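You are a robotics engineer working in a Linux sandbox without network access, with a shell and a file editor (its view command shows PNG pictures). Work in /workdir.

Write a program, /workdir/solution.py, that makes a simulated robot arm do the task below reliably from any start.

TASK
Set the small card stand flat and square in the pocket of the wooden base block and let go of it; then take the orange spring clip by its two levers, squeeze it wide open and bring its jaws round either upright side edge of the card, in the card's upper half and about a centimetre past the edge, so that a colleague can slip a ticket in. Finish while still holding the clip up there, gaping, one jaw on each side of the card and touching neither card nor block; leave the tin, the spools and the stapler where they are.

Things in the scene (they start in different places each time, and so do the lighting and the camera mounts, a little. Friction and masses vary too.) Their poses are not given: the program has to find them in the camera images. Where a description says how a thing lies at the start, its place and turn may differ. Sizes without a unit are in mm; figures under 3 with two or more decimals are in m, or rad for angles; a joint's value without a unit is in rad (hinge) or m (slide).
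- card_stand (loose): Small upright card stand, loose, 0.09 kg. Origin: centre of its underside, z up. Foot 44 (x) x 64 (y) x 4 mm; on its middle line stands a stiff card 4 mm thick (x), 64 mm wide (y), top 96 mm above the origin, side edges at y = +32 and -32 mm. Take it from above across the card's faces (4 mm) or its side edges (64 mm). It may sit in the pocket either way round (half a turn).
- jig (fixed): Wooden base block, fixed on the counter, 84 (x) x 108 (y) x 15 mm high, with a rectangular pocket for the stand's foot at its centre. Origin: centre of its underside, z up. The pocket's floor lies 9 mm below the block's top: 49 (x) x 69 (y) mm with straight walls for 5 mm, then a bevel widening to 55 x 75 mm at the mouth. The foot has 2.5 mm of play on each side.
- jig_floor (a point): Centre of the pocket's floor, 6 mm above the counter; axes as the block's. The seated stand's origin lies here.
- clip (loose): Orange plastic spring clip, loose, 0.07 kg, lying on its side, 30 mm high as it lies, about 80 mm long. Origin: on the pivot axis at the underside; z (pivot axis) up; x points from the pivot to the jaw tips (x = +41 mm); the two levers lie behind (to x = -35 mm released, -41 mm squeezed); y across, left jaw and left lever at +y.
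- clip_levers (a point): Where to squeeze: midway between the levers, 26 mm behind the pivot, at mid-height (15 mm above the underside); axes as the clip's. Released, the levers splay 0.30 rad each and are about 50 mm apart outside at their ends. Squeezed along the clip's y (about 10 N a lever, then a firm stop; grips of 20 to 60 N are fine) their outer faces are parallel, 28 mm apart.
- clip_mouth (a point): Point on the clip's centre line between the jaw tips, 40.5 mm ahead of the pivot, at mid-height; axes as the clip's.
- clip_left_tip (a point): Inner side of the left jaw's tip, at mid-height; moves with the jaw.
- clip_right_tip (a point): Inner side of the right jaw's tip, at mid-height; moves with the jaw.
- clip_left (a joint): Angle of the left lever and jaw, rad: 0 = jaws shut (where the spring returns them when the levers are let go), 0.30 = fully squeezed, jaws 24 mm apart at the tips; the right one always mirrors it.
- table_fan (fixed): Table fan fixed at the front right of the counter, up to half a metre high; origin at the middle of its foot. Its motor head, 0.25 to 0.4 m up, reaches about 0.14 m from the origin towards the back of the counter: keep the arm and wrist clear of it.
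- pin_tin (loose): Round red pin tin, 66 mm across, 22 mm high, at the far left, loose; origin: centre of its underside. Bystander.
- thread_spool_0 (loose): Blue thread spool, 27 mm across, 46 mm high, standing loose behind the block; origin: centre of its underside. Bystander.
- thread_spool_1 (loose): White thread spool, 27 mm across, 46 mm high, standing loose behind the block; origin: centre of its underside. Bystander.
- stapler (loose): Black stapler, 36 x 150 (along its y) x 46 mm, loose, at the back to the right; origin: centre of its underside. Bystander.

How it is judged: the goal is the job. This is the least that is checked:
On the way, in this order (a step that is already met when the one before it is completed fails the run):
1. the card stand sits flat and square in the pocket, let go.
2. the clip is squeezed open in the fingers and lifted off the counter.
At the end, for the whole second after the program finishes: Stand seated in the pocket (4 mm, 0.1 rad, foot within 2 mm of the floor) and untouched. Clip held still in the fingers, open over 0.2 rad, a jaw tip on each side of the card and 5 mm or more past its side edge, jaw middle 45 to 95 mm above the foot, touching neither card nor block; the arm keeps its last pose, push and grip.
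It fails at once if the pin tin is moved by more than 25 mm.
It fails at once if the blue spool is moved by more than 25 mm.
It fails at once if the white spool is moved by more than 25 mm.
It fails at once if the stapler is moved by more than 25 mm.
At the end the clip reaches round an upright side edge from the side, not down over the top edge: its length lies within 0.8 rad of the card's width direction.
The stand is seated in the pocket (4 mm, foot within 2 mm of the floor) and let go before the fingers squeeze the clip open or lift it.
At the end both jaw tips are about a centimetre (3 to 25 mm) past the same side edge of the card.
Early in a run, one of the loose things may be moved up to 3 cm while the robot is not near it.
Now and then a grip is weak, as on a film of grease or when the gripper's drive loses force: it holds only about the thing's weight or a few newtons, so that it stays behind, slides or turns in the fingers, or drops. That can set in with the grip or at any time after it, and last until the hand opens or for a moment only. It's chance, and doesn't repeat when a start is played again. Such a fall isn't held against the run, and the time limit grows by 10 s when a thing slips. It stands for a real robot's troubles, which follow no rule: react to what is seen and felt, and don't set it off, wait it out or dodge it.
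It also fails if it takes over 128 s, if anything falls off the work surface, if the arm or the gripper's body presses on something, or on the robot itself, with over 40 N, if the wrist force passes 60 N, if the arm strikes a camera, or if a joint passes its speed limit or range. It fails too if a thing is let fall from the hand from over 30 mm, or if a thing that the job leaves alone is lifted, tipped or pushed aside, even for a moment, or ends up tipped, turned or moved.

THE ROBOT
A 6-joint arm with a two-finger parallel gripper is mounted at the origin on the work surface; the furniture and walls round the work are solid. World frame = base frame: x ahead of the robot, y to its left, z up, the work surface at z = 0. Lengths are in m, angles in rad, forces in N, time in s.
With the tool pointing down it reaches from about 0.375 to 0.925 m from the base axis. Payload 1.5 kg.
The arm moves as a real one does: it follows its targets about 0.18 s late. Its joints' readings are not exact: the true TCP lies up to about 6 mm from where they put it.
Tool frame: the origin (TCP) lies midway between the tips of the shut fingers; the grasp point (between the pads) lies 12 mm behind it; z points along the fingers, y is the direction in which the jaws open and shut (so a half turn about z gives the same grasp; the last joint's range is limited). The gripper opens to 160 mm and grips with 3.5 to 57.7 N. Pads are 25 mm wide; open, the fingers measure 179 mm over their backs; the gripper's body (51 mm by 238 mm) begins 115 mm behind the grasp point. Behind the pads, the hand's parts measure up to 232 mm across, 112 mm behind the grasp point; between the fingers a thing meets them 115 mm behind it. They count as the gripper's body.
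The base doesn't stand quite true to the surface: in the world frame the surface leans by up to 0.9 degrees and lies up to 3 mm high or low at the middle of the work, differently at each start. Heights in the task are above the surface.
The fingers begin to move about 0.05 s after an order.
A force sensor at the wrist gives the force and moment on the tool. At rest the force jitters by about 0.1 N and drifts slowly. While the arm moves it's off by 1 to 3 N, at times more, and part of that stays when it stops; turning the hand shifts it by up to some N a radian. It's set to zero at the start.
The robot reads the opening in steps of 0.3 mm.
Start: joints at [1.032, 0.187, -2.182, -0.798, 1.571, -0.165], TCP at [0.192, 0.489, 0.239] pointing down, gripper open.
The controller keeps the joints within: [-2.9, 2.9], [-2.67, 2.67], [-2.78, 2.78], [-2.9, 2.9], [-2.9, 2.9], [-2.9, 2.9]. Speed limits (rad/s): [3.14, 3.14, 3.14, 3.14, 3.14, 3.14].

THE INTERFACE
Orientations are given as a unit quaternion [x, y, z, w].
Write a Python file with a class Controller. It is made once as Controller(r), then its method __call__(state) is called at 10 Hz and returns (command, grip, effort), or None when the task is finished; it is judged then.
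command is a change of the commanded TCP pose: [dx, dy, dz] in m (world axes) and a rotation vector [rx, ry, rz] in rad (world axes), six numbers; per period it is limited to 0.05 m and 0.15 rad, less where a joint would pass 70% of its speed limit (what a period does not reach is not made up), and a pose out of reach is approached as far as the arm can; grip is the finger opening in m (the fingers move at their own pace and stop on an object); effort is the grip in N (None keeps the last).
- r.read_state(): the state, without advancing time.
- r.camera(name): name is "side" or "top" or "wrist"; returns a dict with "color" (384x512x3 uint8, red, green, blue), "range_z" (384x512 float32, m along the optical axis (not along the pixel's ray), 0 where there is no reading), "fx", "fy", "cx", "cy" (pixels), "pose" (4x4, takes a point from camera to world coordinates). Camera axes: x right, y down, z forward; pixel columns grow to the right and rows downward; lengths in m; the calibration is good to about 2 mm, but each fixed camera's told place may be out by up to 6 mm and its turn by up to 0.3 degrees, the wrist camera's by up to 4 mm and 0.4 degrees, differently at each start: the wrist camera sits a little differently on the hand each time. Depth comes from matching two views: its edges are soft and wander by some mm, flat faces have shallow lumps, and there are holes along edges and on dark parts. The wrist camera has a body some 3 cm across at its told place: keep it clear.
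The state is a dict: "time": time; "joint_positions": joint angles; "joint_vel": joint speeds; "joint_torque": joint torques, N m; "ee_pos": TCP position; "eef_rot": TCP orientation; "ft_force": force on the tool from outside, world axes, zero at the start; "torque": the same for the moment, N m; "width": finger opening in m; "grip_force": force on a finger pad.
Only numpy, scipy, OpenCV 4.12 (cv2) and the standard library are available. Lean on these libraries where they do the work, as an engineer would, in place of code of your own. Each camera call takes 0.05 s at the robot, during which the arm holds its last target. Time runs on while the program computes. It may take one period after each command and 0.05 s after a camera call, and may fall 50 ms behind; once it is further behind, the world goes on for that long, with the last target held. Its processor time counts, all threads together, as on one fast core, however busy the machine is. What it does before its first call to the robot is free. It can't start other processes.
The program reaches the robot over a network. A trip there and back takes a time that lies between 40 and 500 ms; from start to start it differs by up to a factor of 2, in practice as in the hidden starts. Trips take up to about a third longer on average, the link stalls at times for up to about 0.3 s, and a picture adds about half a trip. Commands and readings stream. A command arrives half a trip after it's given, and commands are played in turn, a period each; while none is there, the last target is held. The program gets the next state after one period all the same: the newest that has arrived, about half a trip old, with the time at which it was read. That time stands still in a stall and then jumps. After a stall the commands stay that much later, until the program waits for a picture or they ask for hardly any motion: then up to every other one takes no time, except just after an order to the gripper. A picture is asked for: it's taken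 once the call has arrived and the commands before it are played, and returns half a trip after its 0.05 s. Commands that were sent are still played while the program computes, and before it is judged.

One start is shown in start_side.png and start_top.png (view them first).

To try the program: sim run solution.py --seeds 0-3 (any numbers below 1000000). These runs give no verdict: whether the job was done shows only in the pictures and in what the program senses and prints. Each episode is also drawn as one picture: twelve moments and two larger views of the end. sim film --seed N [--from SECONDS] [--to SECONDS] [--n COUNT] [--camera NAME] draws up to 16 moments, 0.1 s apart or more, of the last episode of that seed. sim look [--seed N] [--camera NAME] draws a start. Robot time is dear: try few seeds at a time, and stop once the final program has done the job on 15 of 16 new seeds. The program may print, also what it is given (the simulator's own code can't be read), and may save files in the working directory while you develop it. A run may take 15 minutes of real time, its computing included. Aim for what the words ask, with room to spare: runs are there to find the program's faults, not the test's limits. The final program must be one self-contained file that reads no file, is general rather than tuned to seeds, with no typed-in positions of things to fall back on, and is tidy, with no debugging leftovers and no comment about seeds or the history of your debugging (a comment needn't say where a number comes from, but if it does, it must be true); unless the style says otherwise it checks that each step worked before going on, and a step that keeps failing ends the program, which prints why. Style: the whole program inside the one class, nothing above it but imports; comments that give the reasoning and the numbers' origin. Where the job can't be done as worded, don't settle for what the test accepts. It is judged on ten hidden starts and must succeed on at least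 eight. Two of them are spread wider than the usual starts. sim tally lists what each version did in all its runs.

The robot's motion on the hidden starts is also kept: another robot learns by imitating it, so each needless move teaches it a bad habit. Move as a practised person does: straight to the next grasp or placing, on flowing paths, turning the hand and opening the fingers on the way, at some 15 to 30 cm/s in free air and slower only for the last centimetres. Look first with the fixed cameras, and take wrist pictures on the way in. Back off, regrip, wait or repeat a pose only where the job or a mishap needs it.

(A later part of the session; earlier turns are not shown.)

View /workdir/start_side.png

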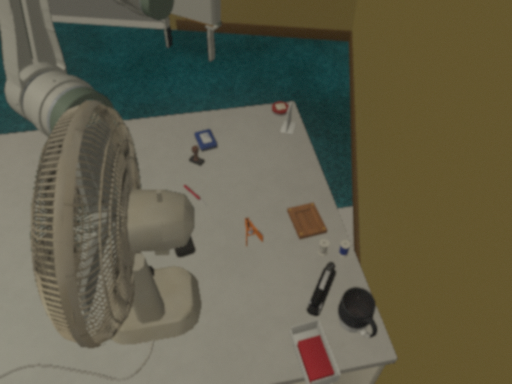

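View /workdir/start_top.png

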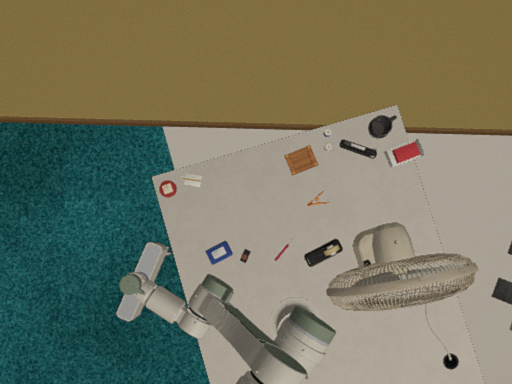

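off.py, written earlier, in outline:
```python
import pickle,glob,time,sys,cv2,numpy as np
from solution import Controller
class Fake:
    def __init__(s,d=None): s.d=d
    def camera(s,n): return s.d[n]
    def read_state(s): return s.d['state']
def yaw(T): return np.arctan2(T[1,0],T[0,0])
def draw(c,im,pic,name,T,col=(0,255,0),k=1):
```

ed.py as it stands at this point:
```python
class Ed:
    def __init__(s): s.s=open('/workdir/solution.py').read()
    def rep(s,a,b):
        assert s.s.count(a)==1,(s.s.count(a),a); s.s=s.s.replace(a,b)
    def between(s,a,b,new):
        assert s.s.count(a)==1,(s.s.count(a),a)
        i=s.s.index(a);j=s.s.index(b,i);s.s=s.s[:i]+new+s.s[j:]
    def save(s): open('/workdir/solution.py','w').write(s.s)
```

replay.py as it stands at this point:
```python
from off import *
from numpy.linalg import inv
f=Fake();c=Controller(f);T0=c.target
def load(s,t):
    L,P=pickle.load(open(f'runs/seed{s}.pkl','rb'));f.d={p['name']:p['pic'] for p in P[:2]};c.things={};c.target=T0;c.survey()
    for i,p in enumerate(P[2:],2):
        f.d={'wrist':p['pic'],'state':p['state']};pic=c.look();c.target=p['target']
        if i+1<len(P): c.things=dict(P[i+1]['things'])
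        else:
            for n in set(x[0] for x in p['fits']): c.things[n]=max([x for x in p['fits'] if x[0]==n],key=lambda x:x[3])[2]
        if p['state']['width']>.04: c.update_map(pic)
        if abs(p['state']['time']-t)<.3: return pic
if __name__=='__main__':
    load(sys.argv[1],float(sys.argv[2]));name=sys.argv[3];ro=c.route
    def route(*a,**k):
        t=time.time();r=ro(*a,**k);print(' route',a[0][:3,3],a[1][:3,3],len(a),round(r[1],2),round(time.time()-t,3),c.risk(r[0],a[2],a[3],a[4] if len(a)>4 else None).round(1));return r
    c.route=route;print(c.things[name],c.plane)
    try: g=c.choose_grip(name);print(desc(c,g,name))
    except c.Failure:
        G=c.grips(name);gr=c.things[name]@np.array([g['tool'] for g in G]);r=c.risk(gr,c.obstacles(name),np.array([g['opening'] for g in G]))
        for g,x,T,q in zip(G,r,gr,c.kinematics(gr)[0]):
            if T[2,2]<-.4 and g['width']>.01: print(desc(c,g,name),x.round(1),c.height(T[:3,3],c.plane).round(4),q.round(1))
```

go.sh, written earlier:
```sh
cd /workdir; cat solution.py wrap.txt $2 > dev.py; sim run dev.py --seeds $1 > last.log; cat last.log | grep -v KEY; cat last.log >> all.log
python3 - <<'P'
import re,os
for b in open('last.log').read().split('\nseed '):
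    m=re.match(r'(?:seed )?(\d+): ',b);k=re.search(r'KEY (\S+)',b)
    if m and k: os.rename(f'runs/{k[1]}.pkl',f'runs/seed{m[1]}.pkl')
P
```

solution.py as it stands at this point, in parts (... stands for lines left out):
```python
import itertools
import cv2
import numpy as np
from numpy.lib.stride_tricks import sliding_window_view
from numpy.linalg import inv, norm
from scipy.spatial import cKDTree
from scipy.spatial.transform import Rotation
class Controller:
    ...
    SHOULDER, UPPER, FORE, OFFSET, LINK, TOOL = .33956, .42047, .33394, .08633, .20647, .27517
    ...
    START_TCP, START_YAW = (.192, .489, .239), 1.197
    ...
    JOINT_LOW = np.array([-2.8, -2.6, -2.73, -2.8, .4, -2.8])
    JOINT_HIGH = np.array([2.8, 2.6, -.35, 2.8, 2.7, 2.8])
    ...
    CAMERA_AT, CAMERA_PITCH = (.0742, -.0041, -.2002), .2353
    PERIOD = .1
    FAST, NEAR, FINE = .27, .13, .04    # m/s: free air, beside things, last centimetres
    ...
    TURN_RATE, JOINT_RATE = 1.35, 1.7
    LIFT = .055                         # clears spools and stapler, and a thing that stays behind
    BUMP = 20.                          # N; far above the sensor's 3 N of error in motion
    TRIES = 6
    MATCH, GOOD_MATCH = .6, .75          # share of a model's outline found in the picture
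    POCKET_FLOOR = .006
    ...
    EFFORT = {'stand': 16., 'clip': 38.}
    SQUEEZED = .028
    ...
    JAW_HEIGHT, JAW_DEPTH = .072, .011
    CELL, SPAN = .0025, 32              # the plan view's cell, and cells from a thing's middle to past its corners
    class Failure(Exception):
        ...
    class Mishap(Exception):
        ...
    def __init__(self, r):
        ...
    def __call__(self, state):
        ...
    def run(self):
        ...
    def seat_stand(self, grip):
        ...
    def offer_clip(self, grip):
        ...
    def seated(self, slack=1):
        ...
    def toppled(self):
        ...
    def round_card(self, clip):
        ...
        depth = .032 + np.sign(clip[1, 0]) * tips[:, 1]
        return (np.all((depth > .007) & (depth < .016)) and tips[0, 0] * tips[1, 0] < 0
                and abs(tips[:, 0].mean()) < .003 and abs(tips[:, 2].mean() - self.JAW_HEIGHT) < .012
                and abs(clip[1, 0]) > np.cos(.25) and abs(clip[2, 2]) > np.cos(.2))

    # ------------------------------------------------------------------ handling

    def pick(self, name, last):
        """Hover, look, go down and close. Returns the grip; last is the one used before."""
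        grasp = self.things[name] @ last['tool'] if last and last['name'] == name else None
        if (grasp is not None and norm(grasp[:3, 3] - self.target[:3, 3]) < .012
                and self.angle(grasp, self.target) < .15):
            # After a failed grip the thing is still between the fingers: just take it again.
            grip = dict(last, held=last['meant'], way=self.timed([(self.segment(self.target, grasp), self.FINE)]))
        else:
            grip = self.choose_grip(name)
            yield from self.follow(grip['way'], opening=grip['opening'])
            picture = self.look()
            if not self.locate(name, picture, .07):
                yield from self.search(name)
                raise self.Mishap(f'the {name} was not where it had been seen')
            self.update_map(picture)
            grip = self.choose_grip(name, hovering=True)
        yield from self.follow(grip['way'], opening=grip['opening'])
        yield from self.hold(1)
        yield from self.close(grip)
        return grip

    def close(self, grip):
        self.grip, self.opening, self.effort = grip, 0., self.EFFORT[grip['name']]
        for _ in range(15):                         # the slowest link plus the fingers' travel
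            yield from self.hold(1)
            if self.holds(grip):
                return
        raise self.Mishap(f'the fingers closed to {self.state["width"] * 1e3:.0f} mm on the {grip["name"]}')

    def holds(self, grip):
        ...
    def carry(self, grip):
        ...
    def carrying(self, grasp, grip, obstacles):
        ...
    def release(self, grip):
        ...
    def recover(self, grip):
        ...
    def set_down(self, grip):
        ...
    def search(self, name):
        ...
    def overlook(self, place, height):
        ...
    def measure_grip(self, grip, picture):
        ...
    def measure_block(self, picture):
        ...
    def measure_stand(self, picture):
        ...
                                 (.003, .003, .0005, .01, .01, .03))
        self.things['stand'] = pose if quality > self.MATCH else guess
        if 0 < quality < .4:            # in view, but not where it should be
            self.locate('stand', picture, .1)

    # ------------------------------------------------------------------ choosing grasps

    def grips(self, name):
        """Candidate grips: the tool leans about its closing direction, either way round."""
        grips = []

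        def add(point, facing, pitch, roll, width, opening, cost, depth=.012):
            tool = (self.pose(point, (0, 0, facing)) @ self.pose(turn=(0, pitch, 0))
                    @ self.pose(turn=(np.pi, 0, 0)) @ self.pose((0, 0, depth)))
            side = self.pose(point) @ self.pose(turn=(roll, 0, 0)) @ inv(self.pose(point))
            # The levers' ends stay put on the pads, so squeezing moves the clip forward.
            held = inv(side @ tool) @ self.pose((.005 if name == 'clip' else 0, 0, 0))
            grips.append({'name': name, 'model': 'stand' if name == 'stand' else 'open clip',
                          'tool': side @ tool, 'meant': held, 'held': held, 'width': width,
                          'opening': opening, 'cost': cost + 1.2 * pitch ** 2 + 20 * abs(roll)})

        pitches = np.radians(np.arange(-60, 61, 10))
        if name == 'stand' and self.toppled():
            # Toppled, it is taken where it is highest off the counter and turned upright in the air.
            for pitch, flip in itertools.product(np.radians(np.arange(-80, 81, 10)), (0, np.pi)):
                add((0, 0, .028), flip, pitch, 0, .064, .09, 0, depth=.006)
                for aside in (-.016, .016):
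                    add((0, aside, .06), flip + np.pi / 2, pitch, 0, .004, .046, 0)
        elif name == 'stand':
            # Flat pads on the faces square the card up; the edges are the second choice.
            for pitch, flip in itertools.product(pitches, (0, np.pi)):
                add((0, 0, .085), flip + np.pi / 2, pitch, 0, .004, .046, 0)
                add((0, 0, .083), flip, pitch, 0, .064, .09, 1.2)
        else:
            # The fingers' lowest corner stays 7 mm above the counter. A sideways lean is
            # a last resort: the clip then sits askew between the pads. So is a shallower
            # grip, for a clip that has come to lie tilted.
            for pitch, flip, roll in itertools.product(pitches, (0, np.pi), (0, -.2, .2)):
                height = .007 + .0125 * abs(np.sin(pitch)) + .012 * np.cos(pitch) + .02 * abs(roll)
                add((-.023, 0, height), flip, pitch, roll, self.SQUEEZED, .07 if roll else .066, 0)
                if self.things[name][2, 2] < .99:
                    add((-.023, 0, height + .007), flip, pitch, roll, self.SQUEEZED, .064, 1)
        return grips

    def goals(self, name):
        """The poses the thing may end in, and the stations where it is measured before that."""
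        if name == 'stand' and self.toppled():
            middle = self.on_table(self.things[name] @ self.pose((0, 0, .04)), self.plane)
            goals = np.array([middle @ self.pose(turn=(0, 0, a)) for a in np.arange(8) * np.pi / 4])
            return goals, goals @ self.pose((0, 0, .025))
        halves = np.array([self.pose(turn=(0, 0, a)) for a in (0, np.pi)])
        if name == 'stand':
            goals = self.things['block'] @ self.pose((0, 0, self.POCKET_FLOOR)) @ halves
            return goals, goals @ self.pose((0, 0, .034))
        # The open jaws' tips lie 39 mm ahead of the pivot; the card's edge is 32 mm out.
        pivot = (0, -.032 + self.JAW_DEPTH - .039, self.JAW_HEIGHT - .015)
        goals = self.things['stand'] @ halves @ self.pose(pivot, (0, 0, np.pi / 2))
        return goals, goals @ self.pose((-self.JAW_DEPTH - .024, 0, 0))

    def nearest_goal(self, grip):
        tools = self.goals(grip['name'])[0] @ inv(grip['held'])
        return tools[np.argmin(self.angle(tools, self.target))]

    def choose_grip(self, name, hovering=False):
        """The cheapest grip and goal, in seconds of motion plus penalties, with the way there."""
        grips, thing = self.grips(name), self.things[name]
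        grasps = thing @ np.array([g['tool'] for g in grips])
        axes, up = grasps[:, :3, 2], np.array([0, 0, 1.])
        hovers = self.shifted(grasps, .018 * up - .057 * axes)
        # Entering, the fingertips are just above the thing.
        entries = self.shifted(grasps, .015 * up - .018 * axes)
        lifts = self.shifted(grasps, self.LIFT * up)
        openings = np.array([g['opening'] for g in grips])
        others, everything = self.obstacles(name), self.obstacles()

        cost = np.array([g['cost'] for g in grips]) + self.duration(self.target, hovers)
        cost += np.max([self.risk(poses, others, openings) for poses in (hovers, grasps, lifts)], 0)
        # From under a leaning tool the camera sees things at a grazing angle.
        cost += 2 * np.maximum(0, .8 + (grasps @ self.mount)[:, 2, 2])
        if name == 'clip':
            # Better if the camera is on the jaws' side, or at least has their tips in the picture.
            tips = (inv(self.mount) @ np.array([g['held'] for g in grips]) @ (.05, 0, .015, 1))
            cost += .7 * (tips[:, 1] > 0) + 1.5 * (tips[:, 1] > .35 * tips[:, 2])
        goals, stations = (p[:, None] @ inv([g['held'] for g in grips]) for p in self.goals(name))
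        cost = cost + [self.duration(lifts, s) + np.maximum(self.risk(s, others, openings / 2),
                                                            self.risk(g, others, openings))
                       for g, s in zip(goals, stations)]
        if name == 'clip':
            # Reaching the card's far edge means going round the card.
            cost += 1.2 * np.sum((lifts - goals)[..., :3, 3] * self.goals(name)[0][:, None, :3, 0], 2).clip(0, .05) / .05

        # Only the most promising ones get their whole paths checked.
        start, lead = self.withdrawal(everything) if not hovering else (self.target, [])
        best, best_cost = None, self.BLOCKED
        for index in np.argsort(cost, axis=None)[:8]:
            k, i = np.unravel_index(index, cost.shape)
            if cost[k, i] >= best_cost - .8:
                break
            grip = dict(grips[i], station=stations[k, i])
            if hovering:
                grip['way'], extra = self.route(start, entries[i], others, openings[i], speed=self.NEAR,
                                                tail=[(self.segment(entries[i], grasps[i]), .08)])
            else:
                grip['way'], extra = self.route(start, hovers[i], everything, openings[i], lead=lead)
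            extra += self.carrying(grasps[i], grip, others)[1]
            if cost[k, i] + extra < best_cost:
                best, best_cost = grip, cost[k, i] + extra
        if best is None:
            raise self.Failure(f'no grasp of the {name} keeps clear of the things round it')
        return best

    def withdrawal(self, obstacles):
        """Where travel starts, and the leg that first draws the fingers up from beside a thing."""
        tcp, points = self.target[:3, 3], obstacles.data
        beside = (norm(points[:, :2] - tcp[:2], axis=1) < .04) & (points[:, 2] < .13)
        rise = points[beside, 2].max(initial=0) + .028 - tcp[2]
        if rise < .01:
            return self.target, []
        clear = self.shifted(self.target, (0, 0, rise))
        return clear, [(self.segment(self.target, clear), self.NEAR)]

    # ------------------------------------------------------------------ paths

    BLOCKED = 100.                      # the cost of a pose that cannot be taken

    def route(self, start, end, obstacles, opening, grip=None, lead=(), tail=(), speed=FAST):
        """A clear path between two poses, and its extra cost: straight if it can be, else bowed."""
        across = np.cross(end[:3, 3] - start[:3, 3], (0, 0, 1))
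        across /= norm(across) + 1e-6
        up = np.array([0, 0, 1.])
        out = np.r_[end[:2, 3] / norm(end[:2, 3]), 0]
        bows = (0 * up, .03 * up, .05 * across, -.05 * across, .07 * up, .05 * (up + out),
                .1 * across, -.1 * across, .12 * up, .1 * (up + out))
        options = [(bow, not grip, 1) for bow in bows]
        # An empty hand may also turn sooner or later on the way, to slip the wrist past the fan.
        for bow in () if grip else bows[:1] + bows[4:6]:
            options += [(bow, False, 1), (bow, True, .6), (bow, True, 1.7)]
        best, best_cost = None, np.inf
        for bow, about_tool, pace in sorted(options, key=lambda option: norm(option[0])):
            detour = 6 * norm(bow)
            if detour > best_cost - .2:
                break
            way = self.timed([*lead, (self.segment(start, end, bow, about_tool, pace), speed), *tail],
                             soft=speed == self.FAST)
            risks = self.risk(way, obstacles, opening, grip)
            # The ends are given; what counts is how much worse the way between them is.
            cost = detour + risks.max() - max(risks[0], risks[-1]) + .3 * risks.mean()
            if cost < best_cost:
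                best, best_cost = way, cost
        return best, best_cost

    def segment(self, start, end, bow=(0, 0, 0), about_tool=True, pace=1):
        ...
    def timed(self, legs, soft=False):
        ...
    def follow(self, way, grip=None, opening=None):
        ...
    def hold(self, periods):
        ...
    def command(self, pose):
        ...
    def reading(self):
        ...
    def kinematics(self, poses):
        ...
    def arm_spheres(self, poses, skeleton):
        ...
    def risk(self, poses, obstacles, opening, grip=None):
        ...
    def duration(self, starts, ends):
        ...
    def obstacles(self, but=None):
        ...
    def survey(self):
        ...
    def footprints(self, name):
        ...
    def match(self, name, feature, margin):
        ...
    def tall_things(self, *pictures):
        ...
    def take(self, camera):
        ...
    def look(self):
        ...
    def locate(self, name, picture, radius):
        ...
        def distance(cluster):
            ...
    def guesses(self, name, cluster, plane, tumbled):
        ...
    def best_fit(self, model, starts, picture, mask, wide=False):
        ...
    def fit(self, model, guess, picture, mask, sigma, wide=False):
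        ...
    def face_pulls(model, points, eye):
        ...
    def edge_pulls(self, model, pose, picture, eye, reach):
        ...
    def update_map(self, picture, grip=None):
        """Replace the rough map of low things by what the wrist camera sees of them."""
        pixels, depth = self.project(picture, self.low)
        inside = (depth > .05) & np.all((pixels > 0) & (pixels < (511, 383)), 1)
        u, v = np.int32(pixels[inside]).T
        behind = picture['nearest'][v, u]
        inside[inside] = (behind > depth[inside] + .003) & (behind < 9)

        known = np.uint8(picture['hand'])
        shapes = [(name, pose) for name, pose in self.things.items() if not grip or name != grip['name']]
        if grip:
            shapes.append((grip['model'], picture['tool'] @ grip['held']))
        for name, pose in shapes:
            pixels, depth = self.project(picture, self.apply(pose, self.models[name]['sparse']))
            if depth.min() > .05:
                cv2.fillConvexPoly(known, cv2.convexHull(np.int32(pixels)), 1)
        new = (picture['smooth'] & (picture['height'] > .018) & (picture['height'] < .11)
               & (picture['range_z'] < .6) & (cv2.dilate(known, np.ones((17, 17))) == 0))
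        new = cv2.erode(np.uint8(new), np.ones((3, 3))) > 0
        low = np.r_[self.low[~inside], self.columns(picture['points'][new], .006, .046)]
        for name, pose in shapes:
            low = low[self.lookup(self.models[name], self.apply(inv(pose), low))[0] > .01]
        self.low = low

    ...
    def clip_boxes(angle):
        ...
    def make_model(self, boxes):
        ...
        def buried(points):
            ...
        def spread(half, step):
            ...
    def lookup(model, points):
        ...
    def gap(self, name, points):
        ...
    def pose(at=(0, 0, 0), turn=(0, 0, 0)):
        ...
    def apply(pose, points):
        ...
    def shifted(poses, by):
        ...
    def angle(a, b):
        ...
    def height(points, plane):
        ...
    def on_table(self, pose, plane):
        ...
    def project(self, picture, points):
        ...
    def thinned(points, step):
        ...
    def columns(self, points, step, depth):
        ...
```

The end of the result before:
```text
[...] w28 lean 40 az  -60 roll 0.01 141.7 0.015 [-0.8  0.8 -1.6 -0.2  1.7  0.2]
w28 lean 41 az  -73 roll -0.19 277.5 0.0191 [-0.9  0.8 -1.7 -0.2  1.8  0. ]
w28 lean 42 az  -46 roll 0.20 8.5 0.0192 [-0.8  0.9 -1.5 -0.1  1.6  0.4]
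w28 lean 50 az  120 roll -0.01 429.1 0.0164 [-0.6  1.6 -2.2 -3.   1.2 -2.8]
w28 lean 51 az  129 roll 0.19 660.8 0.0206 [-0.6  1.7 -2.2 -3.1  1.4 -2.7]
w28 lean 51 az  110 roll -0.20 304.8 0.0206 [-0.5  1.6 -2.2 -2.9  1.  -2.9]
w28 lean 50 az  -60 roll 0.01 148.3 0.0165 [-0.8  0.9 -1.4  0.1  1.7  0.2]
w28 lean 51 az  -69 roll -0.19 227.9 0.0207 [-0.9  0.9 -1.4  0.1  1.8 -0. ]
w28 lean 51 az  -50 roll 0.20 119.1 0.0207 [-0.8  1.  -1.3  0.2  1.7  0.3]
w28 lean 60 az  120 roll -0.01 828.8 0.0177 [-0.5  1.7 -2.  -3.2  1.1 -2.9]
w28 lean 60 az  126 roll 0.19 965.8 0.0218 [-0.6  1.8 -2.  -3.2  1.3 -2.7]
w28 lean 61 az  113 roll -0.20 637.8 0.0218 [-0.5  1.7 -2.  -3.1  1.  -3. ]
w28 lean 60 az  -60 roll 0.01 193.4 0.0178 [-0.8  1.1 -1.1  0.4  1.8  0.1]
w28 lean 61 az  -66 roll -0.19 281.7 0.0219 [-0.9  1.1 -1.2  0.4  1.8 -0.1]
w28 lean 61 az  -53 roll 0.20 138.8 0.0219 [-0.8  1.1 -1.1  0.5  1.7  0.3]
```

```bash
cd /workdir && export OMP_NUM_THREADS=1; cat > lm.py <<'E'
from off import *
f=Fake();c=Controller(f);f.d=pickle.load(open('fix/105.pkl','rb'));c.survey();T=c.things['clip'];ob=c.obstacles('clip')
for x in(-.023,.038):
  p=c.apply(T,np.array([x,0,.02]));print(p)
  print('   ',' '.join('%4d'%a for a in range(-90,181,15)))
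  for lean in range(10,61,10):
    o=[]
    for az in range(-90,181,15):
        a=np.radians(az);P=np.array([c.pose(p,np.radians(lean)*np.array([-np.sin(a),np.cos(a),0]))@c.pose(turn=(0,0,2.09+fl))@c.pose(turn=(np.pi,0,0)) for fl in(0,np.pi)])
        o.append(min(999,c.risk(P,ob,.0).min()))
    print('%3d'%lean,' '.join('%4.0f'%v for v in o))
E
python3 lm.py; grep -n -B3 -A12 "lean 3[12] az 10" all.log | grep -v "block\|stand" | head -60
```

```text
[ 0.449 -0.29   0.02 ]
     -90  -75  -60  -45  -30  -15    0   15   30   45   60   75   90  105  120  135  150  165  180
 10  572  533  569  636  667  523  488  493  598  573  535  408  466  510  534  519  572  617  532
 20  552  555  548  584  560  634  561  538  496  252  411  532  316  462  555  499  621  495  602
 30  581  575  581  444  444  505  526  535  596  222  165  260  216  231  417  458  623  661  623
 40  632  352  142   13   11  125  152  182  243  174    6   14  174  138  377  700  664  388  644
 50  553  353  156   10    6  129  134  156  155   17    1    1    5  235  432  651  743  317  409
 60  722  469  179  134  139  257  295  304  269  166  132    7  378  607  847  999  999  514  386
[ 0.419 -0.237  0.02 ]
     -90  -75  -60  -45  -30  -15    0   15   30   45   60   75   90  105  120  135  150  165  180
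 10  525  546  558  518  393  481  553  383  338  366  382  327  307  379  406  457  596  526  548
 20  551  583  557  607  534  552  362  213  294  403  477  239  280  257  392  469  564  567  551
 30  589  597  649  551  524  470  477  346  142  142  291  165  128  132  266  672  695  601  584
 40  624  521  545  446  379  365  263  221  141    1  122    6    1  102  161  575  584  486  617
 50  591  434  147   16    9    3   14   14    3    2    0    0    0  116  111  672  387  208  429
 60  568  374  163    5  121  189  194  166  183  166  132    7  135  366  721  999  999  501  231
105:      grip clip at [ 0.535 -0.22  -0.004] w28 lean 32 az 100 n=23 cpu 0.16
106-      24.2 fit clip q=0.89 d=[-3.6 -0.4 -1.4] rot=[ 1.3 -0.7 -0.2]
107:      grip clip at [ 0.539 -0.232  0.007] w28 lean 32 az 100 n=9 cpu 0.20
108-      28.6 fit open clip q=0.32 d=[ 7.3 -0.7  2.1] rot=[-0.1 -1.6 -1.2]
109-    28.6 s: the clip has shifted in the fingers
110-      31.5 fit clip q=0.81 d=[-4.  -0.5 -1.2] rot=[-0.  -0.4  4.4]
111-      grip clip at [ 0.461 -0.006  0.006] w28 lean 30 az 114 n=9 cpu 0.12
112-      33.1 fit clip q=0.86 d=[-2.8 -1.1 -1.4] rot=[ 0.  -0.4  4.3]
113-      grip clip at [ 0.461 -0.006  0.006] w28 lean 30 az 114 n=10 cpu 0.11
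114-      36.5 fit open clip q=0.58 d=[ 5.6  0.8 -0.8] rot=[-0.3  1.5 -2. ]
117-      38.1 fit open clip q=0.65 d=[ 0.   0.  -0.3] rot=[-0.3 -0.2 -0.4]
```

```bash
cd /workdir && cp solution.py v1.py && cat > e.py <<'E'
from ed import Ed
e=Ed()
# pick
e.between("    def pick(self, name, last):","    def close(self, grip):",'''    def pick(self, name, last):
        """Come close, look, correct and close. Returns the grip; last is the one used before."""
        grasp = self.things[name] @ last['tool'] if last and last['name'] == name else None
        if (grasp is not None and norm(grasp[:3, 3] - self.target[:3, 3]) < .012
                and self.angle(grasp, self.target) < .15):
            # After a failed grip the thing is still between the fingers: just take it again.
            grip = dict(last, held=last['meant'], way=self.timed([(self.segment(self.target, grasp), self.FINE)]))
        else:
            grip = self.choose_grip(name)
            yield from self.follow(grip['way'], opening=grip['wide'])
            picture = self.look()
            if not self.locate(name, picture, .07):
                yield from self.search(name)
                raise self.Mishap(f'the {name} was not where it had been seen')
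            self.update_map(picture)
            grip = self.choose_grip(name, looked=True)
        # Fingers that are already astride the thing stay as wide as they are until they are centred.
        yield from self.follow(grip['way'], opening=None if grip['astride'] else grip['opening'])
        yield from self.hold(1)
        yield from self.close(grip)
        return grip

''')
e.between("    def grips(self, name):","    def goals(self, name):",'''    def grips(self, name):
        """Candidate grips: the tool leans about its closing direction, either way round."""
        grips = []
        # The stand is looked at last with the fingers astride its card, where it can no longer
        # be moved. They leave 52 mm a side for the 30 mm it may have been, and the fixed camera's error.
        astride = name == 'stand' and not self.toppled()

        def add(point, facing, pitch, width, opening, cost, depth=.012, roll=0, twist=0):
            square = (self.pose(point, (0, 0, facing)) @ self.pose(turn=(0, pitch, 0))
                      @ self.pose(turn=(np.pi, 0, 0)) @ self.pose((0, 0, depth)))
            askew = self.pose(point, (roll, 0, 0)) @ inv(self.pose(point)) @ square
            tool = self.pose(point, (0, 0, twist)) @ inv(self.pose(point)) @ askew
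            # The levers' ends stay put on the pads, so squeezing moves the clip forward.
            held = inv(askew) @ self.pose((.005 if name == 'clip' else 0, 0, 0))
            grips.append({'name': name, 'model': 'stand' if name == 'stand' else 'open clip',
                          'tool': tool, 'meant': held, 'held': held, 'width': width, 'opening': opening,
                          'astride': astride, 'wide': min(width + .104, .16) if astride else opening,
                          'cost': cost + 1.2 * pitch ** 2 + 25 * abs(roll) + 10 * abs(twist)})

        pitches = np.radians(np.arange(-60, 61, 10))
        if astride:
            # Flat pads on the faces square the card up; the edges are the second choice.
            for pitch, flip in itertools.product(pitches, (0, np.pi)):
                add((0, 0, .085), flip + np.pi / 2, pitch, .004, .046, 0)
                add((0, 0, .083), flip, pitch, .064, .09, 1.2)
        elif name == 'stand':
            # Toppled, it is taken where it is highest off the counter and turned upright in the air.
            for pitch, flip in itertools.product(np.radians(np.arange(-80, 81, 10)), (0, np.pi)):
                add((0, 0, .028), flip, pitch, .064, .09, 0, depth=.006)
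                for aside in (-.016, .016):
                    add((0, aside, .06), flip + np.pi / 2, pitch, .004, .046, 0)
        else:
            # The fingers' lowest corner stays 7 mm above the counter. Beside the fan the hand may
            # have to come twisted, so that the closing pads turn the clip on the counter, or even
            # lean sideways. A shallower grip is for a clip that has come to lie tilted.
            skews = [(0, 0), (0, .25), (0, .45), (.2, 0), (.2, .3), (-.2, .3)]
            for pitch, flip, (roll, twist) in itertools.product(pitches, (0, np.pi), np.r_[skews, np.negative(skews[1:])]):
                height = .007 + .0125 * abs(np.sin(pitch)) + .012 * np.cos(pitch) + .02 * abs(roll)
                opening = .066 + .02 * abs(roll) + .01 * abs(twist)
                add((-.023, 0, height), flip, pitch, self.SQUEEZED, opening, 0, roll=roll, twist=twist)
                if self.things[name][2, 2] < .99 and not twist:
                    add((-.023, 0, height + .007), flip, pitch, self.SQUEEZED, .064, 1, roll=roll)
        return grips

''')
e.between("    def choose_grip(self, name, hovering=False):","    def withdrawal(self, obstacles):",'''    def choose_grip(self, name, looked=False):
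        """The cheapest grip and goal, in seconds of motion plus penalties. Its way leads to
        where the thing is looked at or, once that is done, on to the grasp."""
        others, everything = self.obstacles(name), self.obstacles()
        grips = self.grips(name)
        grasps = self.things[name] @ np.array([g['tool'] for g in grips])
        cost = [g['cost'] for g in grips] + self.risk(grasps, others, np.array([g['wide'] for g in grips]))
        astride = grips[0]['astride']
        if looked and astride:          # there is no room for the fingers to turn far
            cost += self.BLOCKED * (self.angle(grasps, self.target) > .5)
        kept = np.argsort(cost)[:50]
        grips, grasps, cost = [grips[i] for i in kept], grasps[kept], cost[kept]

        axes, up = grasps[:, :3, 2], np.array([0, 0, 1.])
        hovers = self.shifted(grasps, .018 * up - (.04 if astride else .057) * axes)
        lifts = self.shifted(grasps, self.LIFT * up)
        openings = np.array([g['opening'] for g in grips])
        cost += self.duration(self.target, hovers)
        cost += np.maximum(self.risk(hovers, others, openings), self.risk(lifts, others, openings))
        # From under a leaning tool the camera sees things at a grazing angle.
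        cost += 2 * np.maximum(0, .8 + (grasps @ self.mount)[:, 2, 2])
        if name == 'clip':
            # Better if the camera is on the jaws' side, or at least has their tips in the picture.
            tips = (inv(self.mount) @ np.array([g['held'] for g in grips]) @ (.05, 0, .015, 1))
            cost += .7 * (tips[:, 1] > 0) + 1.5 * (tips[:, 1] > .35 * tips[:, 2])
        goals, stations = (p[:, None] @ inv([g['held'] for g in grips]) for p in self.goals(name))
        cost = cost + [self.duration(lifts, s) + np.maximum(self.risk(s, others, openings / 2),
                                                            self.risk(g, others, openings))
                       for g, s in zip(goals, stations)]
        if name == 'clip':
            # Reaching the card's far edge means going round the card.
            beyond = np.sum((lifts - goals)[..., :3, 3] * self.goals(name)[0][:, None, :3, 0], 2)
            cost += 1.2 * np.clip(beyond / .05, 0, 1)

        # Only the most promising ones get their whole paths checked.
        start, lead = (self.target, []) if looked else self.withdrawal(everything)
        best, best_cost = None, self.BLOCKED
        for index in np.argsort(cost, axis=None)[:10]:
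            k, i = np.unravel_index(index, cost.shape)
            if cost[k, i] >= best_cost - .8:
                break
            grip, extra = dict(grips[i], station=stations[k, i]), 0
            if not looked:
                down = [(self.segment(hovers[i], grasps[i]), self.NEAR)] if astride else []
                grip['way'], extra = self.route(start, hovers[i], everything, grip['wide'], lead=lead, tail=down)
            elif astride:
                grip['way'] = self.timed([(self.segment(start, grasps[i]), .08)])
            else:
                # The hand is centred while the fingertips are still just above the thing.
                entry = self.shifted(grasps[i], .015 * up - .018 * axes[i])
                grip['way'] = self.timed([(self.segment(start, entry), self.NEAR),
                                          (self.segment(entry, grasps[i]), .08)])
                risks = self.risk(grip['way'], others, openings[i])
                extra = risks.max() - max(risks[0], risks[-1])
            extra += self.carrying(grasps[i], grip, others)[1]
            if cost[k, i] + extra < best_cost:
                best, best_cost = grip, cost[k, i] + extra
        if best is None and looked:
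            raise self.Mishap(f'the {name} cannot be grasped from this side after all')
        if best is None:
            raise self.Failure(f'no grasp of the {name} keeps clear of the things round it')
        return best

''')
e.rep("lead=(), tail=(), speed=FAST):","lead=(), tail=()):")
e.between("        # An empty hand may also turn sooner","        best, best_cost = None, np.inf",'''        # The hand may also turn sooner or later on the way, to slip the wrist past the fan.
        for bow in bows[:1] + bows[4:6]:
            options += [(bow, not grip, .6), (bow, not grip, 2)] + ([] if grip else [(bow, False, 1)])
''')
e.between("            way = self.timed([*lead, (self.segment(start, end, bow","            cost = detour",'''            way = self.timed([*lead, (self.segment(start, end, bow, about_tool, pace), self.FAST), *tail], soft=True)
            # The lead and the ends are given; what counts is how much worse the way between them is.
            led = norm(way[:, :3, 3] - start[:3, 3], axis=1).argmin() if lead else 0
            risks = self.risk(way[led:], obstacles, opening, grip)
''')
e.rep("""        new = cv2.erode(np.uint8(new), np.ones((3, 3))) > 0
""","""        # The clip may lie a few centimetres from where it is thought to be; its colour tells it.
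        known = picture['warm'] & (norm(picture['points'] - self.things['clip'][:3, 3], axis=2) < .09)
        new = cv2.erode(np.uint8(new), np.ones((3, 3))) > cv2.dilate(np.uint8(known), np.ones((11, 11)))
""")
e.save()
E
python3 e.py; export OMP_NUM_THREADS=1; sed -i "s/roll %.2f'%(g\['width'\]\*1e3,\(.*\),T\[2,1\])/roll %.2f tw %.2f'%(g['width']*1e3,\1,T[2,1],c.angle(g['tool']@g['held'],np.eye(4)))/" off.py; python3 off.py | cut -c1-4,62-260;  python3 replay.py 105 10.4 clip | cut -c1-250 | tail -30; python3 replay.py 100 13.1 clip | cut -c1-250 | tail -8
```

```text
000 0.13] 8874 16713 | 0.12s w4 lean  1 az  -77 roll -0.00 tw 0.00 n=23 r 0.0 0.0 0.0 | 0.24s w28 lean  1 az  -77 roll -0.00 tw 0.00 n=26 r 0.0 0.0 0.0
001 2.55] 8975 17634 | 0.14s w4 lean  1 az    0 roll -0.01 tw 0.00 n=25 r 0.0 0.0 0.0 | 0.28s w28 lean 30 az  104 roll -0.01 tw 0.25 n=23 r 0.6 0.0 0.0
006 2.95] 8535 16137 | 0.12s w4 lean 10 az   76 roll -0.01 tw 0.00 n=37 r 0.0 0.0 0.0 | 0.21s w28 lean  0 az  -10 roll -0.00 tw 0.00 n=17 r 0.0 0.0 0.0
008 2.03] 8576 16748 | 0.12s w4 lean 40 az   26 roll -0.00 tw 0.00 n=40 r 0.0 0.0 0.0 | 0.17s w28 lean 10 az   74 roll -0.00 tw 0.00 n=28 r 0.0 0.0 0.0
009    0.72] 8165 19226 | 0.12s w4 lean 20 az  -47 roll 0.01 tw 0.00 n=40 r 0.0 0.0 0.0 | 0.21s w28 lean 31 az   30 roll 0.00 tw 0.00 n=24 r 0.0 0.0 0.0
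010 1.11] 8526 16899 | 0.11s w4 lean  1 az  -38 roll -0.00 tw 0.00 n=22 r 0.0 0.0 0.0 | 0.17s w28 lean 40 az   37 roll -0.01 tw 0.00 n=28 r 0.0 0.0 0.0
011 4  0.59] 8296 19377 | 0.13s w4 lean 10 az  124 roll -0.00 tw 0.00 n=37 r 0.0 0.0 0.0 | 0.19s w28 lean  0 az  133 roll -0.01 tw 0.00 n=17 r 0.0 0.0 0.0
012 2.68] 8232 16022 | 0.13s w4 lean  1 az  153 roll 0.01 tw 0.00 n=23 r 0.0 0.0 0.0 | 0.18s w28 lean 39 az    0 roll 0.01 tw 0.00 n=19 r 0.0 0.0 0.0
013 0.85] 8605 18942 | 0.12s w4 lean  1 az  -37 roll 0.00 tw 0.00 n=26 r 0.0 0.0 0.0 | 0.74s w28 lean 50 az   -8 roll -0.00 tw 0.00 n=23 r 0.0 0.1 0.0
014 9  1.77] 8871 15965 | 0.10s w4 lean 20 az   12 roll 0.01 tw 0.00 n=39 r 0.0 0.0 0.0 | 0.17s w28 lean  1 az  135 roll 0.01 tw 0.00 n=23 r 0.0 0.0 0.0
015 2  0.85] 7871 17241 | 0.11s w4 lean 40 az  -42 roll -0.01 tw 0.00 n=38 r 0.3 0.2 0.0 | 0.18s w28 lean  1 az  -93 roll -0.01 tw 0.00 n=20 r 0.0 0.0 0.0
016 0.07] 8770 17237 | 0.11s w4 lean  0 az   93 roll -0.00 tw 0.00 n=25 r 0.0 0.0 0.0 | 0.20s w28 lean  0 az   93 roll 0.01 tw 0.00 n=18 r 0.0 0.0 0.0
017 3  1.11] 8731 14536 | 0.09s w4 lean 40 az  -27 roll -0.01 tw 0.00 n=34 r 0.3 0.3 0.0 | 0.17s w28 lean  1 az -105 roll -0.01 tw 0.00 n=17 r 0.0 0.0 0.0
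018 9  0.85] 8806 15145 | 0.11s w4 lean 10 az  -45 roll -0.01 tw 0.00 n=40 r 0.0 0.0 0.0 | 0.18s w28 lean 30 az   68 roll 0.01 tw 0.00 n=17 r 0.0 0.0 0.0
019 1.18] 8391 16844 | 0.11s w4 lean 10 az  -27 roll -0.01 tw 0.00 n=37 r 0.1 0.1 0.0 | 0.18s w28 lean  1 az -137 roll 0.01 tw 0.00 n=23 r 0.0 0.0 0.0
020 2.29] 8692 16279 | 0.12s w4 lean 10 az   46 roll 0.02 tw 0.00 n=37 r 0.0 0.0 0.0 | 0.20s w28 lean 21 az   91 roll 0.01 tw 0.00 n=14 r 0.0 0.0 0.0
021 2.68] 7841 17071 | 0.12s w4 lean 11 az   61 roll -0.01 tw 0.00 n=35 r 0.0 0.0 0.0 | 0.19s w28 lean  1 az   19 roll 0.00 tw 0.00 n=18 r 0.0 0.0 0.0
022 4  1.9 ] 9081 16338 | 0.12s w4 lean  0 az   14 roll -0.00 tw 0.00 n=33 r 0.0 0.0 0.0 | 0.18s w28 lean 30 az  142 roll -0.01 tw 0.00 n=19 r 0.0 0.0 0.0
023 0.46] 8616 16635 | 0.12s w4 lean  0 az  128 roll 0.00 tw 0.00 n=21 r 0.0 0.0 0.0 | 0.17s w28 lean 40 az   53 roll 0.01 tw 0.00 n=23 r 0.0 0.0 0.0
024 4  0.92] 8909 17267 | 0.11s w4 lean 20 az  145 roll -0.02 tw 0.00 n=23 r 0.0 0.0 0.0 | 0.29s w28 lean 29 az   60 roll -0.00 tw 0.00 n=14 r 0.0 1.4 0.0
025 17 0.65] 8738 17118 | 0.13s w4 lean  1 az   18 roll 0.01 tw 0.00 n=27 r 0.0 0.0 0.0 | 0.22s w28 lean 31 az   52 roll 0.01 tw 0.00 n=15 r 0.2 0.0 0.0
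026 0.06  1.11] 8129 17780 | 0.11s w4 lean 20 az  153 roll 0.00 tw 0.00 n=34 r 0.0 0.0 0.0 | 0.18s w28 lean 10 az  164 roll 0.00 tw 0.00 n=22 r 0.0 0.0 0.0
027 1.37] 8294 16493 | 0.11s w4 lean 10 az  171 roll -0.01 tw 0.00 n=19 r 0.0 0.0 0.0 | 0.34s w28 lean 30 az  -39 roll -0.01 tw 0.00 n=22 r 0.0 1.7 0.0
100 2.29] 7857 16937 | 0.15s w4 lean 21 az   40 roll -0.01 tw 0.00 n=41 r 0.2 0.2 0.0 | 0.23s w28 lean 11 az    8 roll 0.00 tw 0.00 n=16 r 0.1 0.0 0.0
101 28 3.08] 9268 15380 | 0.13s w4 lean  1 az  157 roll 0.02 tw 0.00 n=23 r 0.0 0.0 0.0 | 0.27s w28 lean 39 az   31 roll 0.01 tw 0.00 n=19 r 0.0 0.1 0.0
102 1.77] 8307 18453 | 0.14s w4 lean 10 az    9 roll -0.01 tw 0.00 n=25 r 0.0 0.0 0.0 | 0.39s w28 lean 10 az   36 roll -0.00 tw 0.00 n=18 r 0.0 0.0 0.0
103 4  0.92] 8719 17932 | 0.13s w64 lean 30 az   53 roll -0.00 tw 0.00 n=40 r 0.0 0.0 0.0 | 0.23s w28 lean 30 az  -46 roll -0.01 tw 0.00 n=25 r 0.0 0.0 0.0
104 5  0.2 ] 8661 17566 | 0.14s w4 lean 10 az   98 roll 0.01 tw 0.00 n=36 r 0.0 0.0 0.0 | 0.23s w28 lean 31 az    7 roll -0.01 tw 0.00 n=24 r 0.0 0.0 0.0
105 3.08] 7775 18421 | 0.15s w4 lean  0 az    7 roll -0.01 tw 0.00 n=20 r 0.0 0.0 0.0 | 0.75s w28 lean 50 az  -34 roll 0.00 tw 0.45 n=26 r 1.0 1.3 0.0
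106 8  2.29] 9030 16356 | 0.14s w4 lean  9 az   42 roll 0.00 tw 0.00 n=34 r 0.0 0.0 0.0 | 0.22s w28 lean  9 az   38 roll 0.00 tw 0.00 n=23 r 0.0 0.0 0.0
107 35 0.59] 8623 16788 | 0.14s w4 lean  0 az   66 roll -0.01 tw 0.00 n=20 r 0.0 0.0 0.0 | 0.22s w28 lean 50 az   23 roll 0.01 tw 0.00 n=21 r 0.0 0.2 0.0
[[-0.5   -0.866  0.007  0.438]
 [ 0.866 -0.5    0.001 -0.27 ]
 [ 0.003  0.006  1.     0.008]
 [ 0.     0.     0.     1.   ]] [ 0.001 -0.001  0.008]
 route [0.506 0.118 0.139] [ 0.478 -0.309  0.079] 4 0.04 0.006 [0.  0.  0.  0.  0.  0.  0.  0.  0.  0.  0.  0.  0.  0.  0.  0.  0.  0.  0.  0.  0.  0.  0.1 0.6 1.  1.1]
 route [ 0.442 -0.285  0.08 ] [0.507 0.234 0.087] 5 9.48 0.156 [1.3 1.3 1.1 1.  0.6 1.2 9.5 6.2 5.4 2.9 2.3 3.8 8.2 4.4 1.9 0.  0.  0.  0.1 0.1 0.  0.  0.  0.  0.  0.  2.5 0.1 0.  0. ]
 route [0.506 0.118 0.139] [ 0.479 -0.309  0.083] 4 0.03 0.007 [0.  0.  0.  0.  0.  0.  0.  0.  0.  0.  0.  0.  0.  0.  0.  0.  0.  0.  0.  0.  0.  0.  0.  0.  0.2 0.6 0.8 0.8]
 route [ 0.441 -0.285  0.084] [0.509 0.234 0.091] 5 7.01 0.155 [1.1 1.1 1.  0.9 0.6 0.2 2.6 5.5 3.8 0.5 3.8 3.8 6.2 6.  1.8 0.  0.  0.  0.1 0.2 0.  0.  0.  0.  0.  0.  2.2 0.1 0.  0. ]
 route [0.506 0.118 0.139] [ 0.475 -0.305  0.088] 4 0.09 0.006 [0.  0.  0.  0.  0.  0.  0.  0.  0.  0.  0.  0.  0.  0.  0.  0.  0.  0.1 0.  0.  0.  0.  0.  0.  0.  0.  0. ]
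 route [ 0.442 -0.286  0.083] [0.509 0.235 0.09 ] 5 8.91 0.157 [6.  4.8 2.6 0.8 0.2 0.1 2.7 5.4 6.2 7.8 7.1 3.9 7.7 7.5 2.  0.  0.  0.  0.1 0.3 0.  0.  0.  0.  0.  0.  2.2 0.1 0.  0. ]
 route [0.506 0.118 0.139] [ 0.47  -0.311  0.088] 4 0.09 0.018 [0.  0.  0.  0.  0.  0.  0.  0.  0.  0.  0.  0.  0.  0.  0.  0.  0.  0.  0.  0.1 0.3 0.8 0.8 0.4 0.  0.  0.3 1.  1.6 2. ]
 route [ 0.444 -0.284  0.083] [0.509 0.235 0.09 ] 5 121.21 0.158 [  8.    6.4   4.7   4.7   3.8   2.    0.6   2.6  14.1 120.5  14.6   5.1   6.8   2.8   1.    0.    0.    0.    0.5   0.3   0.    0.    0.    0.    0.    0.    1.8   0.1   0.    0. ]
w28 lean 50 az  -34 roll 0.00 tw 0.45
[[ 0.991 -0.131  0.01   0.415]
 [ 0.131  0.991  0.002  0.282]
 [-0.01  -0.     1.     0.005]
 [ 0.     0.     0.     1.   ]] [ 0.003 -0.     0.004]
 route [0.484 0.184 0.135] [0.401 0.281 0.089] 4 0.08 0.013 [0.  0.  0.  0.  0.  0.  0.  0.  0.  0.1 0.  0.  0.  0.  0.  0. ]
 route [0.39  0.279 0.07 ] [0.432 0.077 0.078] 5 0.3 0.025 [0. 0. 0. 0. 0. 0. 0. 0. 0. 0. 0. 0. 0. 0. 0. 0. 0. 0.]
w28 lean 11 az    8 roll 0.00 tw 0.00
```

```bash
cd /workdir && export OMP_NUM_THREADS=1; cat > bw.py <<'E'
from replay import *
import itertools
load('105',10.4);g=c.choose_grip('clip');ob=c.obstacles('clip');G=c.things['clip']@g['tool'];up=c.shifted(G,(0,0,.055));R=[]
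for st in c.goals('clip')[1]@inv(g['held']):
  print(st[:3,3],c.kinematics(st[None])[0],c.risk(st[None],ob,.028,g),c.kinematics(up[None])[0])
for bx,bz,pace,at in itertools.product((-.05,0,.05,.1,.15),(0,.03,.07,.12),(.5,1,2,3),(0,1)):
    w=c.timed([(c.segment(up,g['station'],(bx,0,bz),at,pace),.27)],soft=True);R.append((c.risk(w,ob,.028,g).max().round(1),bx,bz,pace,at,len(w)))
for r in sorted(R)[:15]: print(r)
E
python3 bw.py
```

```text
[0.507 0.234 0.087] [[ 0.597  0.768 -1.726 -0.341  0.866 -0.776]] [0.] [[-0.696  0.886 -1.294  0.266  1.492 -0.06 ]]
[0.512 0.006 0.089] [[-0.531  0.614 -2.126 -0.618  2.275  0.81 ]] [246.643] [[-0.696  0.886 -1.294  0.266  1.492 -0.06 ]]
(np.float64(2.9), 0.15, 0.07, 0.5, 0, 31)
(np.float64(3.2), 0.15, 0.07, 0.5, 1, 31)
(np.float64(3.4), 0.15, 0.12, 0.5, 1, 32)
(np.float64(3.5), 0.15, 0, 0.5, 1, 30)
(np.float64(3.5), 0.15, 0.12, 0.5, 0, 32)
(np.float64(3.5), 0.15, 0.12, 1, 1, 30)
(np.float64(3.6), 0.15, 0.07, 1, 0, 29)
(np.float64(3.8), 0.15, 0.03, 0.5, 1, 30)
(np.float64(3.9), 0.15, 0.12, 1, 0, 30)
(np.float64(4.0), -0.05, 0.12, 3, 0, 30)
(np.float64(4.0), 0.15, 0, 0.5, 0, 30)
(np.float64(4.2), 0.15, 0.03, 0.5, 0, 30)
(np.float64(4.3), 0.15, 0.07, 1, 1, 29)
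(np.float64(4.3), 0.15, 0.07, 2, 0, 30)
(np.float64(4.4), -0.05, 0.03, 3, 0, 29)
```

```bash
cd /workdir && python3 - <<'E'
from ed import Ed
e=Ed()
e.rep(".12 * up, .1 * (up + out))",".12 * up, .1 * (up + out), .07 * up + .15 * out)")
e.save()
E
bash go.sh 100,101,105,1
```

```text
seed 100: ran (23.62 s, 0.8 s of it while the program computed)
  peaks (forces smoothed over 0.04 s; joint_speed as a share of its limit): {'wrist_N': 6.77, 'joint_speed': 0.5}
  printed:
      grip stand at [ 0.602 -0.283 -0.003] w4 lean 21 az 40 n=41 cpu 0.18
      6.2 fit stand q=1.00 d=[-0.1 12.4 -1.1] rot=[-0.3 -0.1 -0.5]
      grip stand at [ 0.607 -0.273  0.006] w4 lean 20 az 46 n=4 cpu 0.15
      11.3 fit stand q=0.98 d=[-0.  -1.2  0.6] rot=[-0.3  0.1 -0.1]
      11.3 fit block q=1.00 d=[ -1.7 -11.6  -0.7] rot=[-0.   0.  -0.3]
      13.5 fit block q=1.00 d=[ 0.   0.5 -0.6] rot=[-0. -0.  0.]
      13.5 fit stand q=1.00 d=[ 2.2 -2.5  1.1] rot=[-0.1 -0.1 -4. ]
      grip clip at [0.415 0.282 0.005] w28 lean 11 az 8 n=16 cpu 0.30
      15.9 fit clip q=0.87 d=[-5.4  0.2 -0.4] rot=[ 0.7  1.3 -3.8]
      grip clip at [0.399 0.3   0.005] w28 lean 10 az 8 n=10 cpu 0.24
      20.3 fit open clip q=0.97 d=[ 1.   0.  -0.6] rot=[-0.1  0.5 -0.2]
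      20.3 fit block q=1.00 d=[-1.6  0.9 -0.5] rot=[-0.  -0.   0.2]
      20.3 fit stand q=0.74 d=[-1.2 -0.7  0. ] rot=[-0.   0.1  0.1]
      22.1 fit open clip q=0.95 d=[0.1 0.  0.3] rot=[ 0.   0.5 -0. ]
      22.1 fit block q=1.00 d=[ 1.1 -0.3 -0.6] rot=[-0.  -0.  -0.2]
      22.1 fit stand q=1.00 d=[1.1 0.1 0.3] rot=[-0.1 -0.1  0.1]
    Done: the stand is seated and the open clip is round the edge of the card.
      seat [-0.9 -0.1  7. ] -0.002
seed 101: ran (23.04 s, 0.93 s of it while the program computed)
  peaks (forces smoothed over 0.04 s; joint_speed as a share of its limit): {'wrist_N': 6.19, 'joint_speed': 0.39}
  printed:
      grip stand at [0.508 0.28  0.001] w4 lean 1 az 157 n=23 cpu 0.15
      4.8 fit stand q=1.00 d=[-1.4 11.7 -1. ] rot=[ 0.1  0.  -0.4]
      grip stand at [0.511 0.278 0.004] w4 lean 1 az 166 n=3 cpu 0.16
      9.3 fit stand q=0.78 d=[ 0.  -1.2  0.8] rot=[ 0.  -0.1 -0. ]
      9.3 fit block q=1.00 d=[ 2.9 -4.5 -0.5] rot=[-0.1  0.  -2.2]
      11.6 fit block q=1.00 d=[-0.3  0.1 -0.4] rot=[-0.1  0.  -0. ]
      11.6 fit stand q=1.00 d=[0.8 3.7 0.5] rot=[ 0.4  0.1 -5.4]
      grip clip at [ 0.455 -0.24   0.006] w28 lean 39 az 31 n=18 cpu 0.30
      14.4 fit clip q=0.68 d=[ 7.1  0.5 -1.9] rot=[-1.1 -0.5 -1.4]
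      14.4 fit clip q=0.66 d=[ 2.1  0.5 -1.9] rot=[-1.1 -0.5 -1.3]
      14.4 fit clip q=0.65 d=[12.   0.5 -1.9] rot=[-1.1 -0.5 -1.3]
      14.4 fit clip q=0.31 d=[-4.1  3.1 -3.1] rot=[-1.6 -3.6 -8. ]
      grip clip at [ 0.455 -0.241  0.006] w28 lean 39 az 34 n=10 cpu 0.29
      19.7 fit open clip q=0.83 d=[ 0.1  0.2 -0.9] rot=[-0.1  0.8 -0.3]
      19.7 fit block q=1.00 d=[-0.   2.6 -0.2] rot=[-0.1  0.  -0.3]
      19.7 fit stand q=0.87 d=[-0.1 -0.9 -0.2] rot=[ 0.2 -0.2  0. ]
      21.4 fit open clip q=0.84 d=[-0.5  0.   0.1] rot=[-0.1  0.9 -0. ]
      21.4 fit block q=1.00 d=[ 0.6 -0.1 -0.5] rot=[-0.1  0.   0.7]
      21.4 fit stand q=1.00 d=[0.5 0.  0. ] rot=[ 0.1 -0.  -0.8]
    Done: the stand is seated and the open clip is round the edge of the card.
      seat [0.9 0.1 6.6] 0.002
seed 105: ran (37.32 s, 2.42 s of it while the program computed)
  peaks (forces smoothed over 0.04 s; joint_speed as a share of its limit): {'wrist_N': 11.2, 'joint_speed': 0.45}
  printed:
      grip stand at [ 0.46   0.375 -0.   ] w4 lean 0 az 7 n=20 cpu 0.18
      4.1 fit stand q=1.00 d=[-1.4 11.4 -1.2] rot=[-0.  0. -2.]
      grip stand at [0.462 0.365 0.008] w4 lean 0 az -101 n=4 cpu 0.14
      8.5 fit stand q=0.79 d=[-2.8 -1.1  1.5] rot=[-0.1 -0.2  0.1]
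      8.5 fit block q=1.00 d=[  0.8 -10.8  -0.5] rot=[-0.  0. -3.]
      10.8 fit block q=1.00 d=[-0.2 -0.3 -0.4] rot=[-0.1  0.  -0.3]
      10.8 fit stand q=0.97 d=[1.2 2.7 0.7] rot=[ 0.3 -0.   1.3]
      grip clip at [ 0.438 -0.27   0.009] w28 lean 50 az -34 n=26 cpu 0.40
      14.5 fit clip q=0.70 d=[ 1.6  1.5 -1. ] rot=[ 0.6  0.8 -1.9]
      14.5 fit clip q=0.67 d=[-3.4  1.5 -1.1] rot=[ 0.6  0.8 -1.9]
      14.5 fit clip q=0.69 d=[ 6.5  1.5 -1. ] rot=[ 0.6  0.9 -1.9]
      14.5 fit clip q=0.47 d=[-2.1  2.6 -2.1] rot=[ 3.3 -0.9 -4.9]
      grip clip at [ 0.432 -0.304  0.007] w28 lean 41 az -27 n=10 cpu 0.39
    17.3 s: the fingers closed to 33 mm on the clip
      19.1 fit clip q=0.73 d=[ 5.6  0.3 -1.2] rot=[ 0.7 -0.  -0.7]
      19.1 fit clip q=0.74 d=[ 1.   0.3 -1.1] rot=[ 0.9 -0.2 -0.8]
      19.1 fit clip q=0.61 d=[ 9.8  1.  -1.3] rot=[ 2.2 -0.7 -0.7]
      19.1 fit clip q=0.54 d=[-2.  -4.9 -1.6] rot=[-0.8  0.6  3.4]
      grip clip at [ 0.427 -0.304  0.008] w28 lean 41 az -26 n=9 cpu 0.61
      21.0 fit clip q=0.67 d=[ 4.7  1.  -1.2] rot=[ 0.4 -0.1 -0.9]
      21.0 fit clip q=0.70 d=[ 0.3  1.  -1.1] rot=[ 0.7 -0.4 -1. ]
      21.0 fit clip q=0.65 d=[ 9.5  0.9 -1.2] rot=[ 0.2 -0.1 -0.9]
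      21.0 fit clip q=0.33 d=[-3.2 -4.9 -2.3] rot=[ 1.  -2.3 12.4]
      grip clip at [ 0.428 -0.304  0.008] w28 lean 41 az -26 n=10 cpu 0.56
    23.9 s: the fingers closed to 32 mm on the clip
      25.7 fit clip q=0.70 d=[ 6.6  1.4 -1.1] rot=[ 0.3 -0.2  1.7]
      25.7 fit clip q=0.71 d=[ 1.8  1.3 -1. ] rot=[ 0.5 -0.4  1.5]
      25.7 fit clip q=0.50 d=[10.3  2.5 -1.2] rot=[ 2.4 -1.1  0.8]
      25.7 fit clip q=0.48 d=[-2. -6. -1.] rot=[-0.6  1.7 -3.1]
      grip clip at [ 0.423 -0.305  0.008] w28 lean 50 az -29 n=10 cpu 0.43
      27.6 fit clip q=0.68 d=[ 6.5  1.9 -1.3] rot=[0.5 0.2 1.4]
      27.6 fit clip q=0.66 d=[ 1.4  1.9 -1.1] rot=[0.4 0.6 1.5]
      27.6 fit clip q=0.69 d=[11.4  2.1 -1.4] rot=[0.4 0.2 1.8]
      27.6 fit clip q=0.35 d=[-1.2 -3.9 -1.5] rot=[1.  0.1 3.4]
      grip clip at [ 0.424 -0.305  0.007] w28 lean 50 az -29 n=9 cpu 0.53
      33.9 fit open clip q=0.52 d=[ 5.2  2.5 -0.2] rot=[-1.7  0.8 -1.3]
      33.9 fit open clip q=0.85 d=[ 5.7 -7.9  0.3] rot=[ -3.8   1.7 -18.9]
      33.9 fit block q=1.00 d=[ 0.   1.5 -0.7] rot=[-0.1 -0.1  0.5]
      33.9 fit stand q=1.00 d=[ 0.2 -2.7  0.3] rot=[-0.1 -0.2 -0.9]
      35.7 fit open clip q=0.85 d=[ 0.3 -0.3  0.3] rot=[ 0.   0.  -0.6]
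      35.7 fit block q=0.98 d=[-1.7  1.7 -0.6] rot=[ 0.2 -0.  -0.3]
      35.7 fit stand q=0.98 d=[-0.5  1.7  0.2] rot=[-1.   0.1  0.8]
    Done: the stand is seated and the open clip is round the edge of the card.
      seat [1.4 1.1 7.4] -0.013
seed 1: ran (21.88 s, 0.8 s of it while the program computed)
  peaks (forces smoothed over 0.04 s; joint_speed as a share of its limit): {'wrist_N': 7.68, 'joint_speed': 0.46}
  printed:
      grip stand at [ 0.565  0.308 -0.004] w4 lean 1 az 0 n=25 cpu 0.16
      4.3 fit stand q=0.92 d=[ 0.9 -8.7 -0.8] rot=[-0.5 -0.2 -1.9]
      grip stand at [0.571 0.298 0.005] w4 lean 0 az -4 n=4 cpu 0.15
      8.4 fit stand q=1.00 d=[-2.9  1.4  1.5] rot=[-0.2  0.2 -0.1]
      8.4 fit block q=1.00 d=[  0.9 -14.5  -0.4] rot=[-0.   0.  -0.6]
      10.5 fit block q=1.00 d=[-0.1  0.1 -0.4] rot=[-0.1  0.   0.1]
      10.5 fit stand q=1.00 d=[-1.  -8.   0.2] rot=[-0.2 -0.1  3.3]
      grip clip at [ 0.535 -0.22   0.007] w28 lean 40 az -59 n=32 cpu 0.27
      14.5 fit clip q=0.84 d=[ 5.6 -0.4 -1. ] rot=[-0.4 -0.3 -3.7]
      grip clip at [ 0.544 -0.231  0.005] w28 lean 40 az -59 n=9 cpu 0.22
      18.8 fit open clip q=0.83 d=[ 1.7 -1.3 -1. ] rot=[0.4 0.9 2. ]
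      18.8 fit block q=1.00 d=[ 3.6  0.4 -0.4] rot=[0.1 0.  0.3]
      18.8 fit stand q=0.92 d=[-0.1  1.1 -0.4] rot=[ 0.2  0.3 -0.1]
      20.4 fit open clip q=0.84 d=[-0.6  0.2 -0. ] rot=[0.2 0.9 0.3]
      20.4 fit block q=1.00 d=[ 0.7 -0.1 -0.5] rot=[ 0.1 -0.  -0.6]
      20.4 fit stand q=0.98 d=[-0.6  0.3 -0.2] rot=[0.1 0.2 1.1]
    Done: the stand is seated and the open clip is round the edge of the card.
      seat [0.3 0.5 6. ] 0.018
seed 1 drawn, picture: /workdir/pics/film_53_1.png
seed 100 drawn, picture: /workdir/pics/film_53_100.png
seed 101 drawn, picture: /workdir/pics/film_53_101.png
seed 105 drawn, picture: /workdir/pics/film_53_105.png
4 run
```

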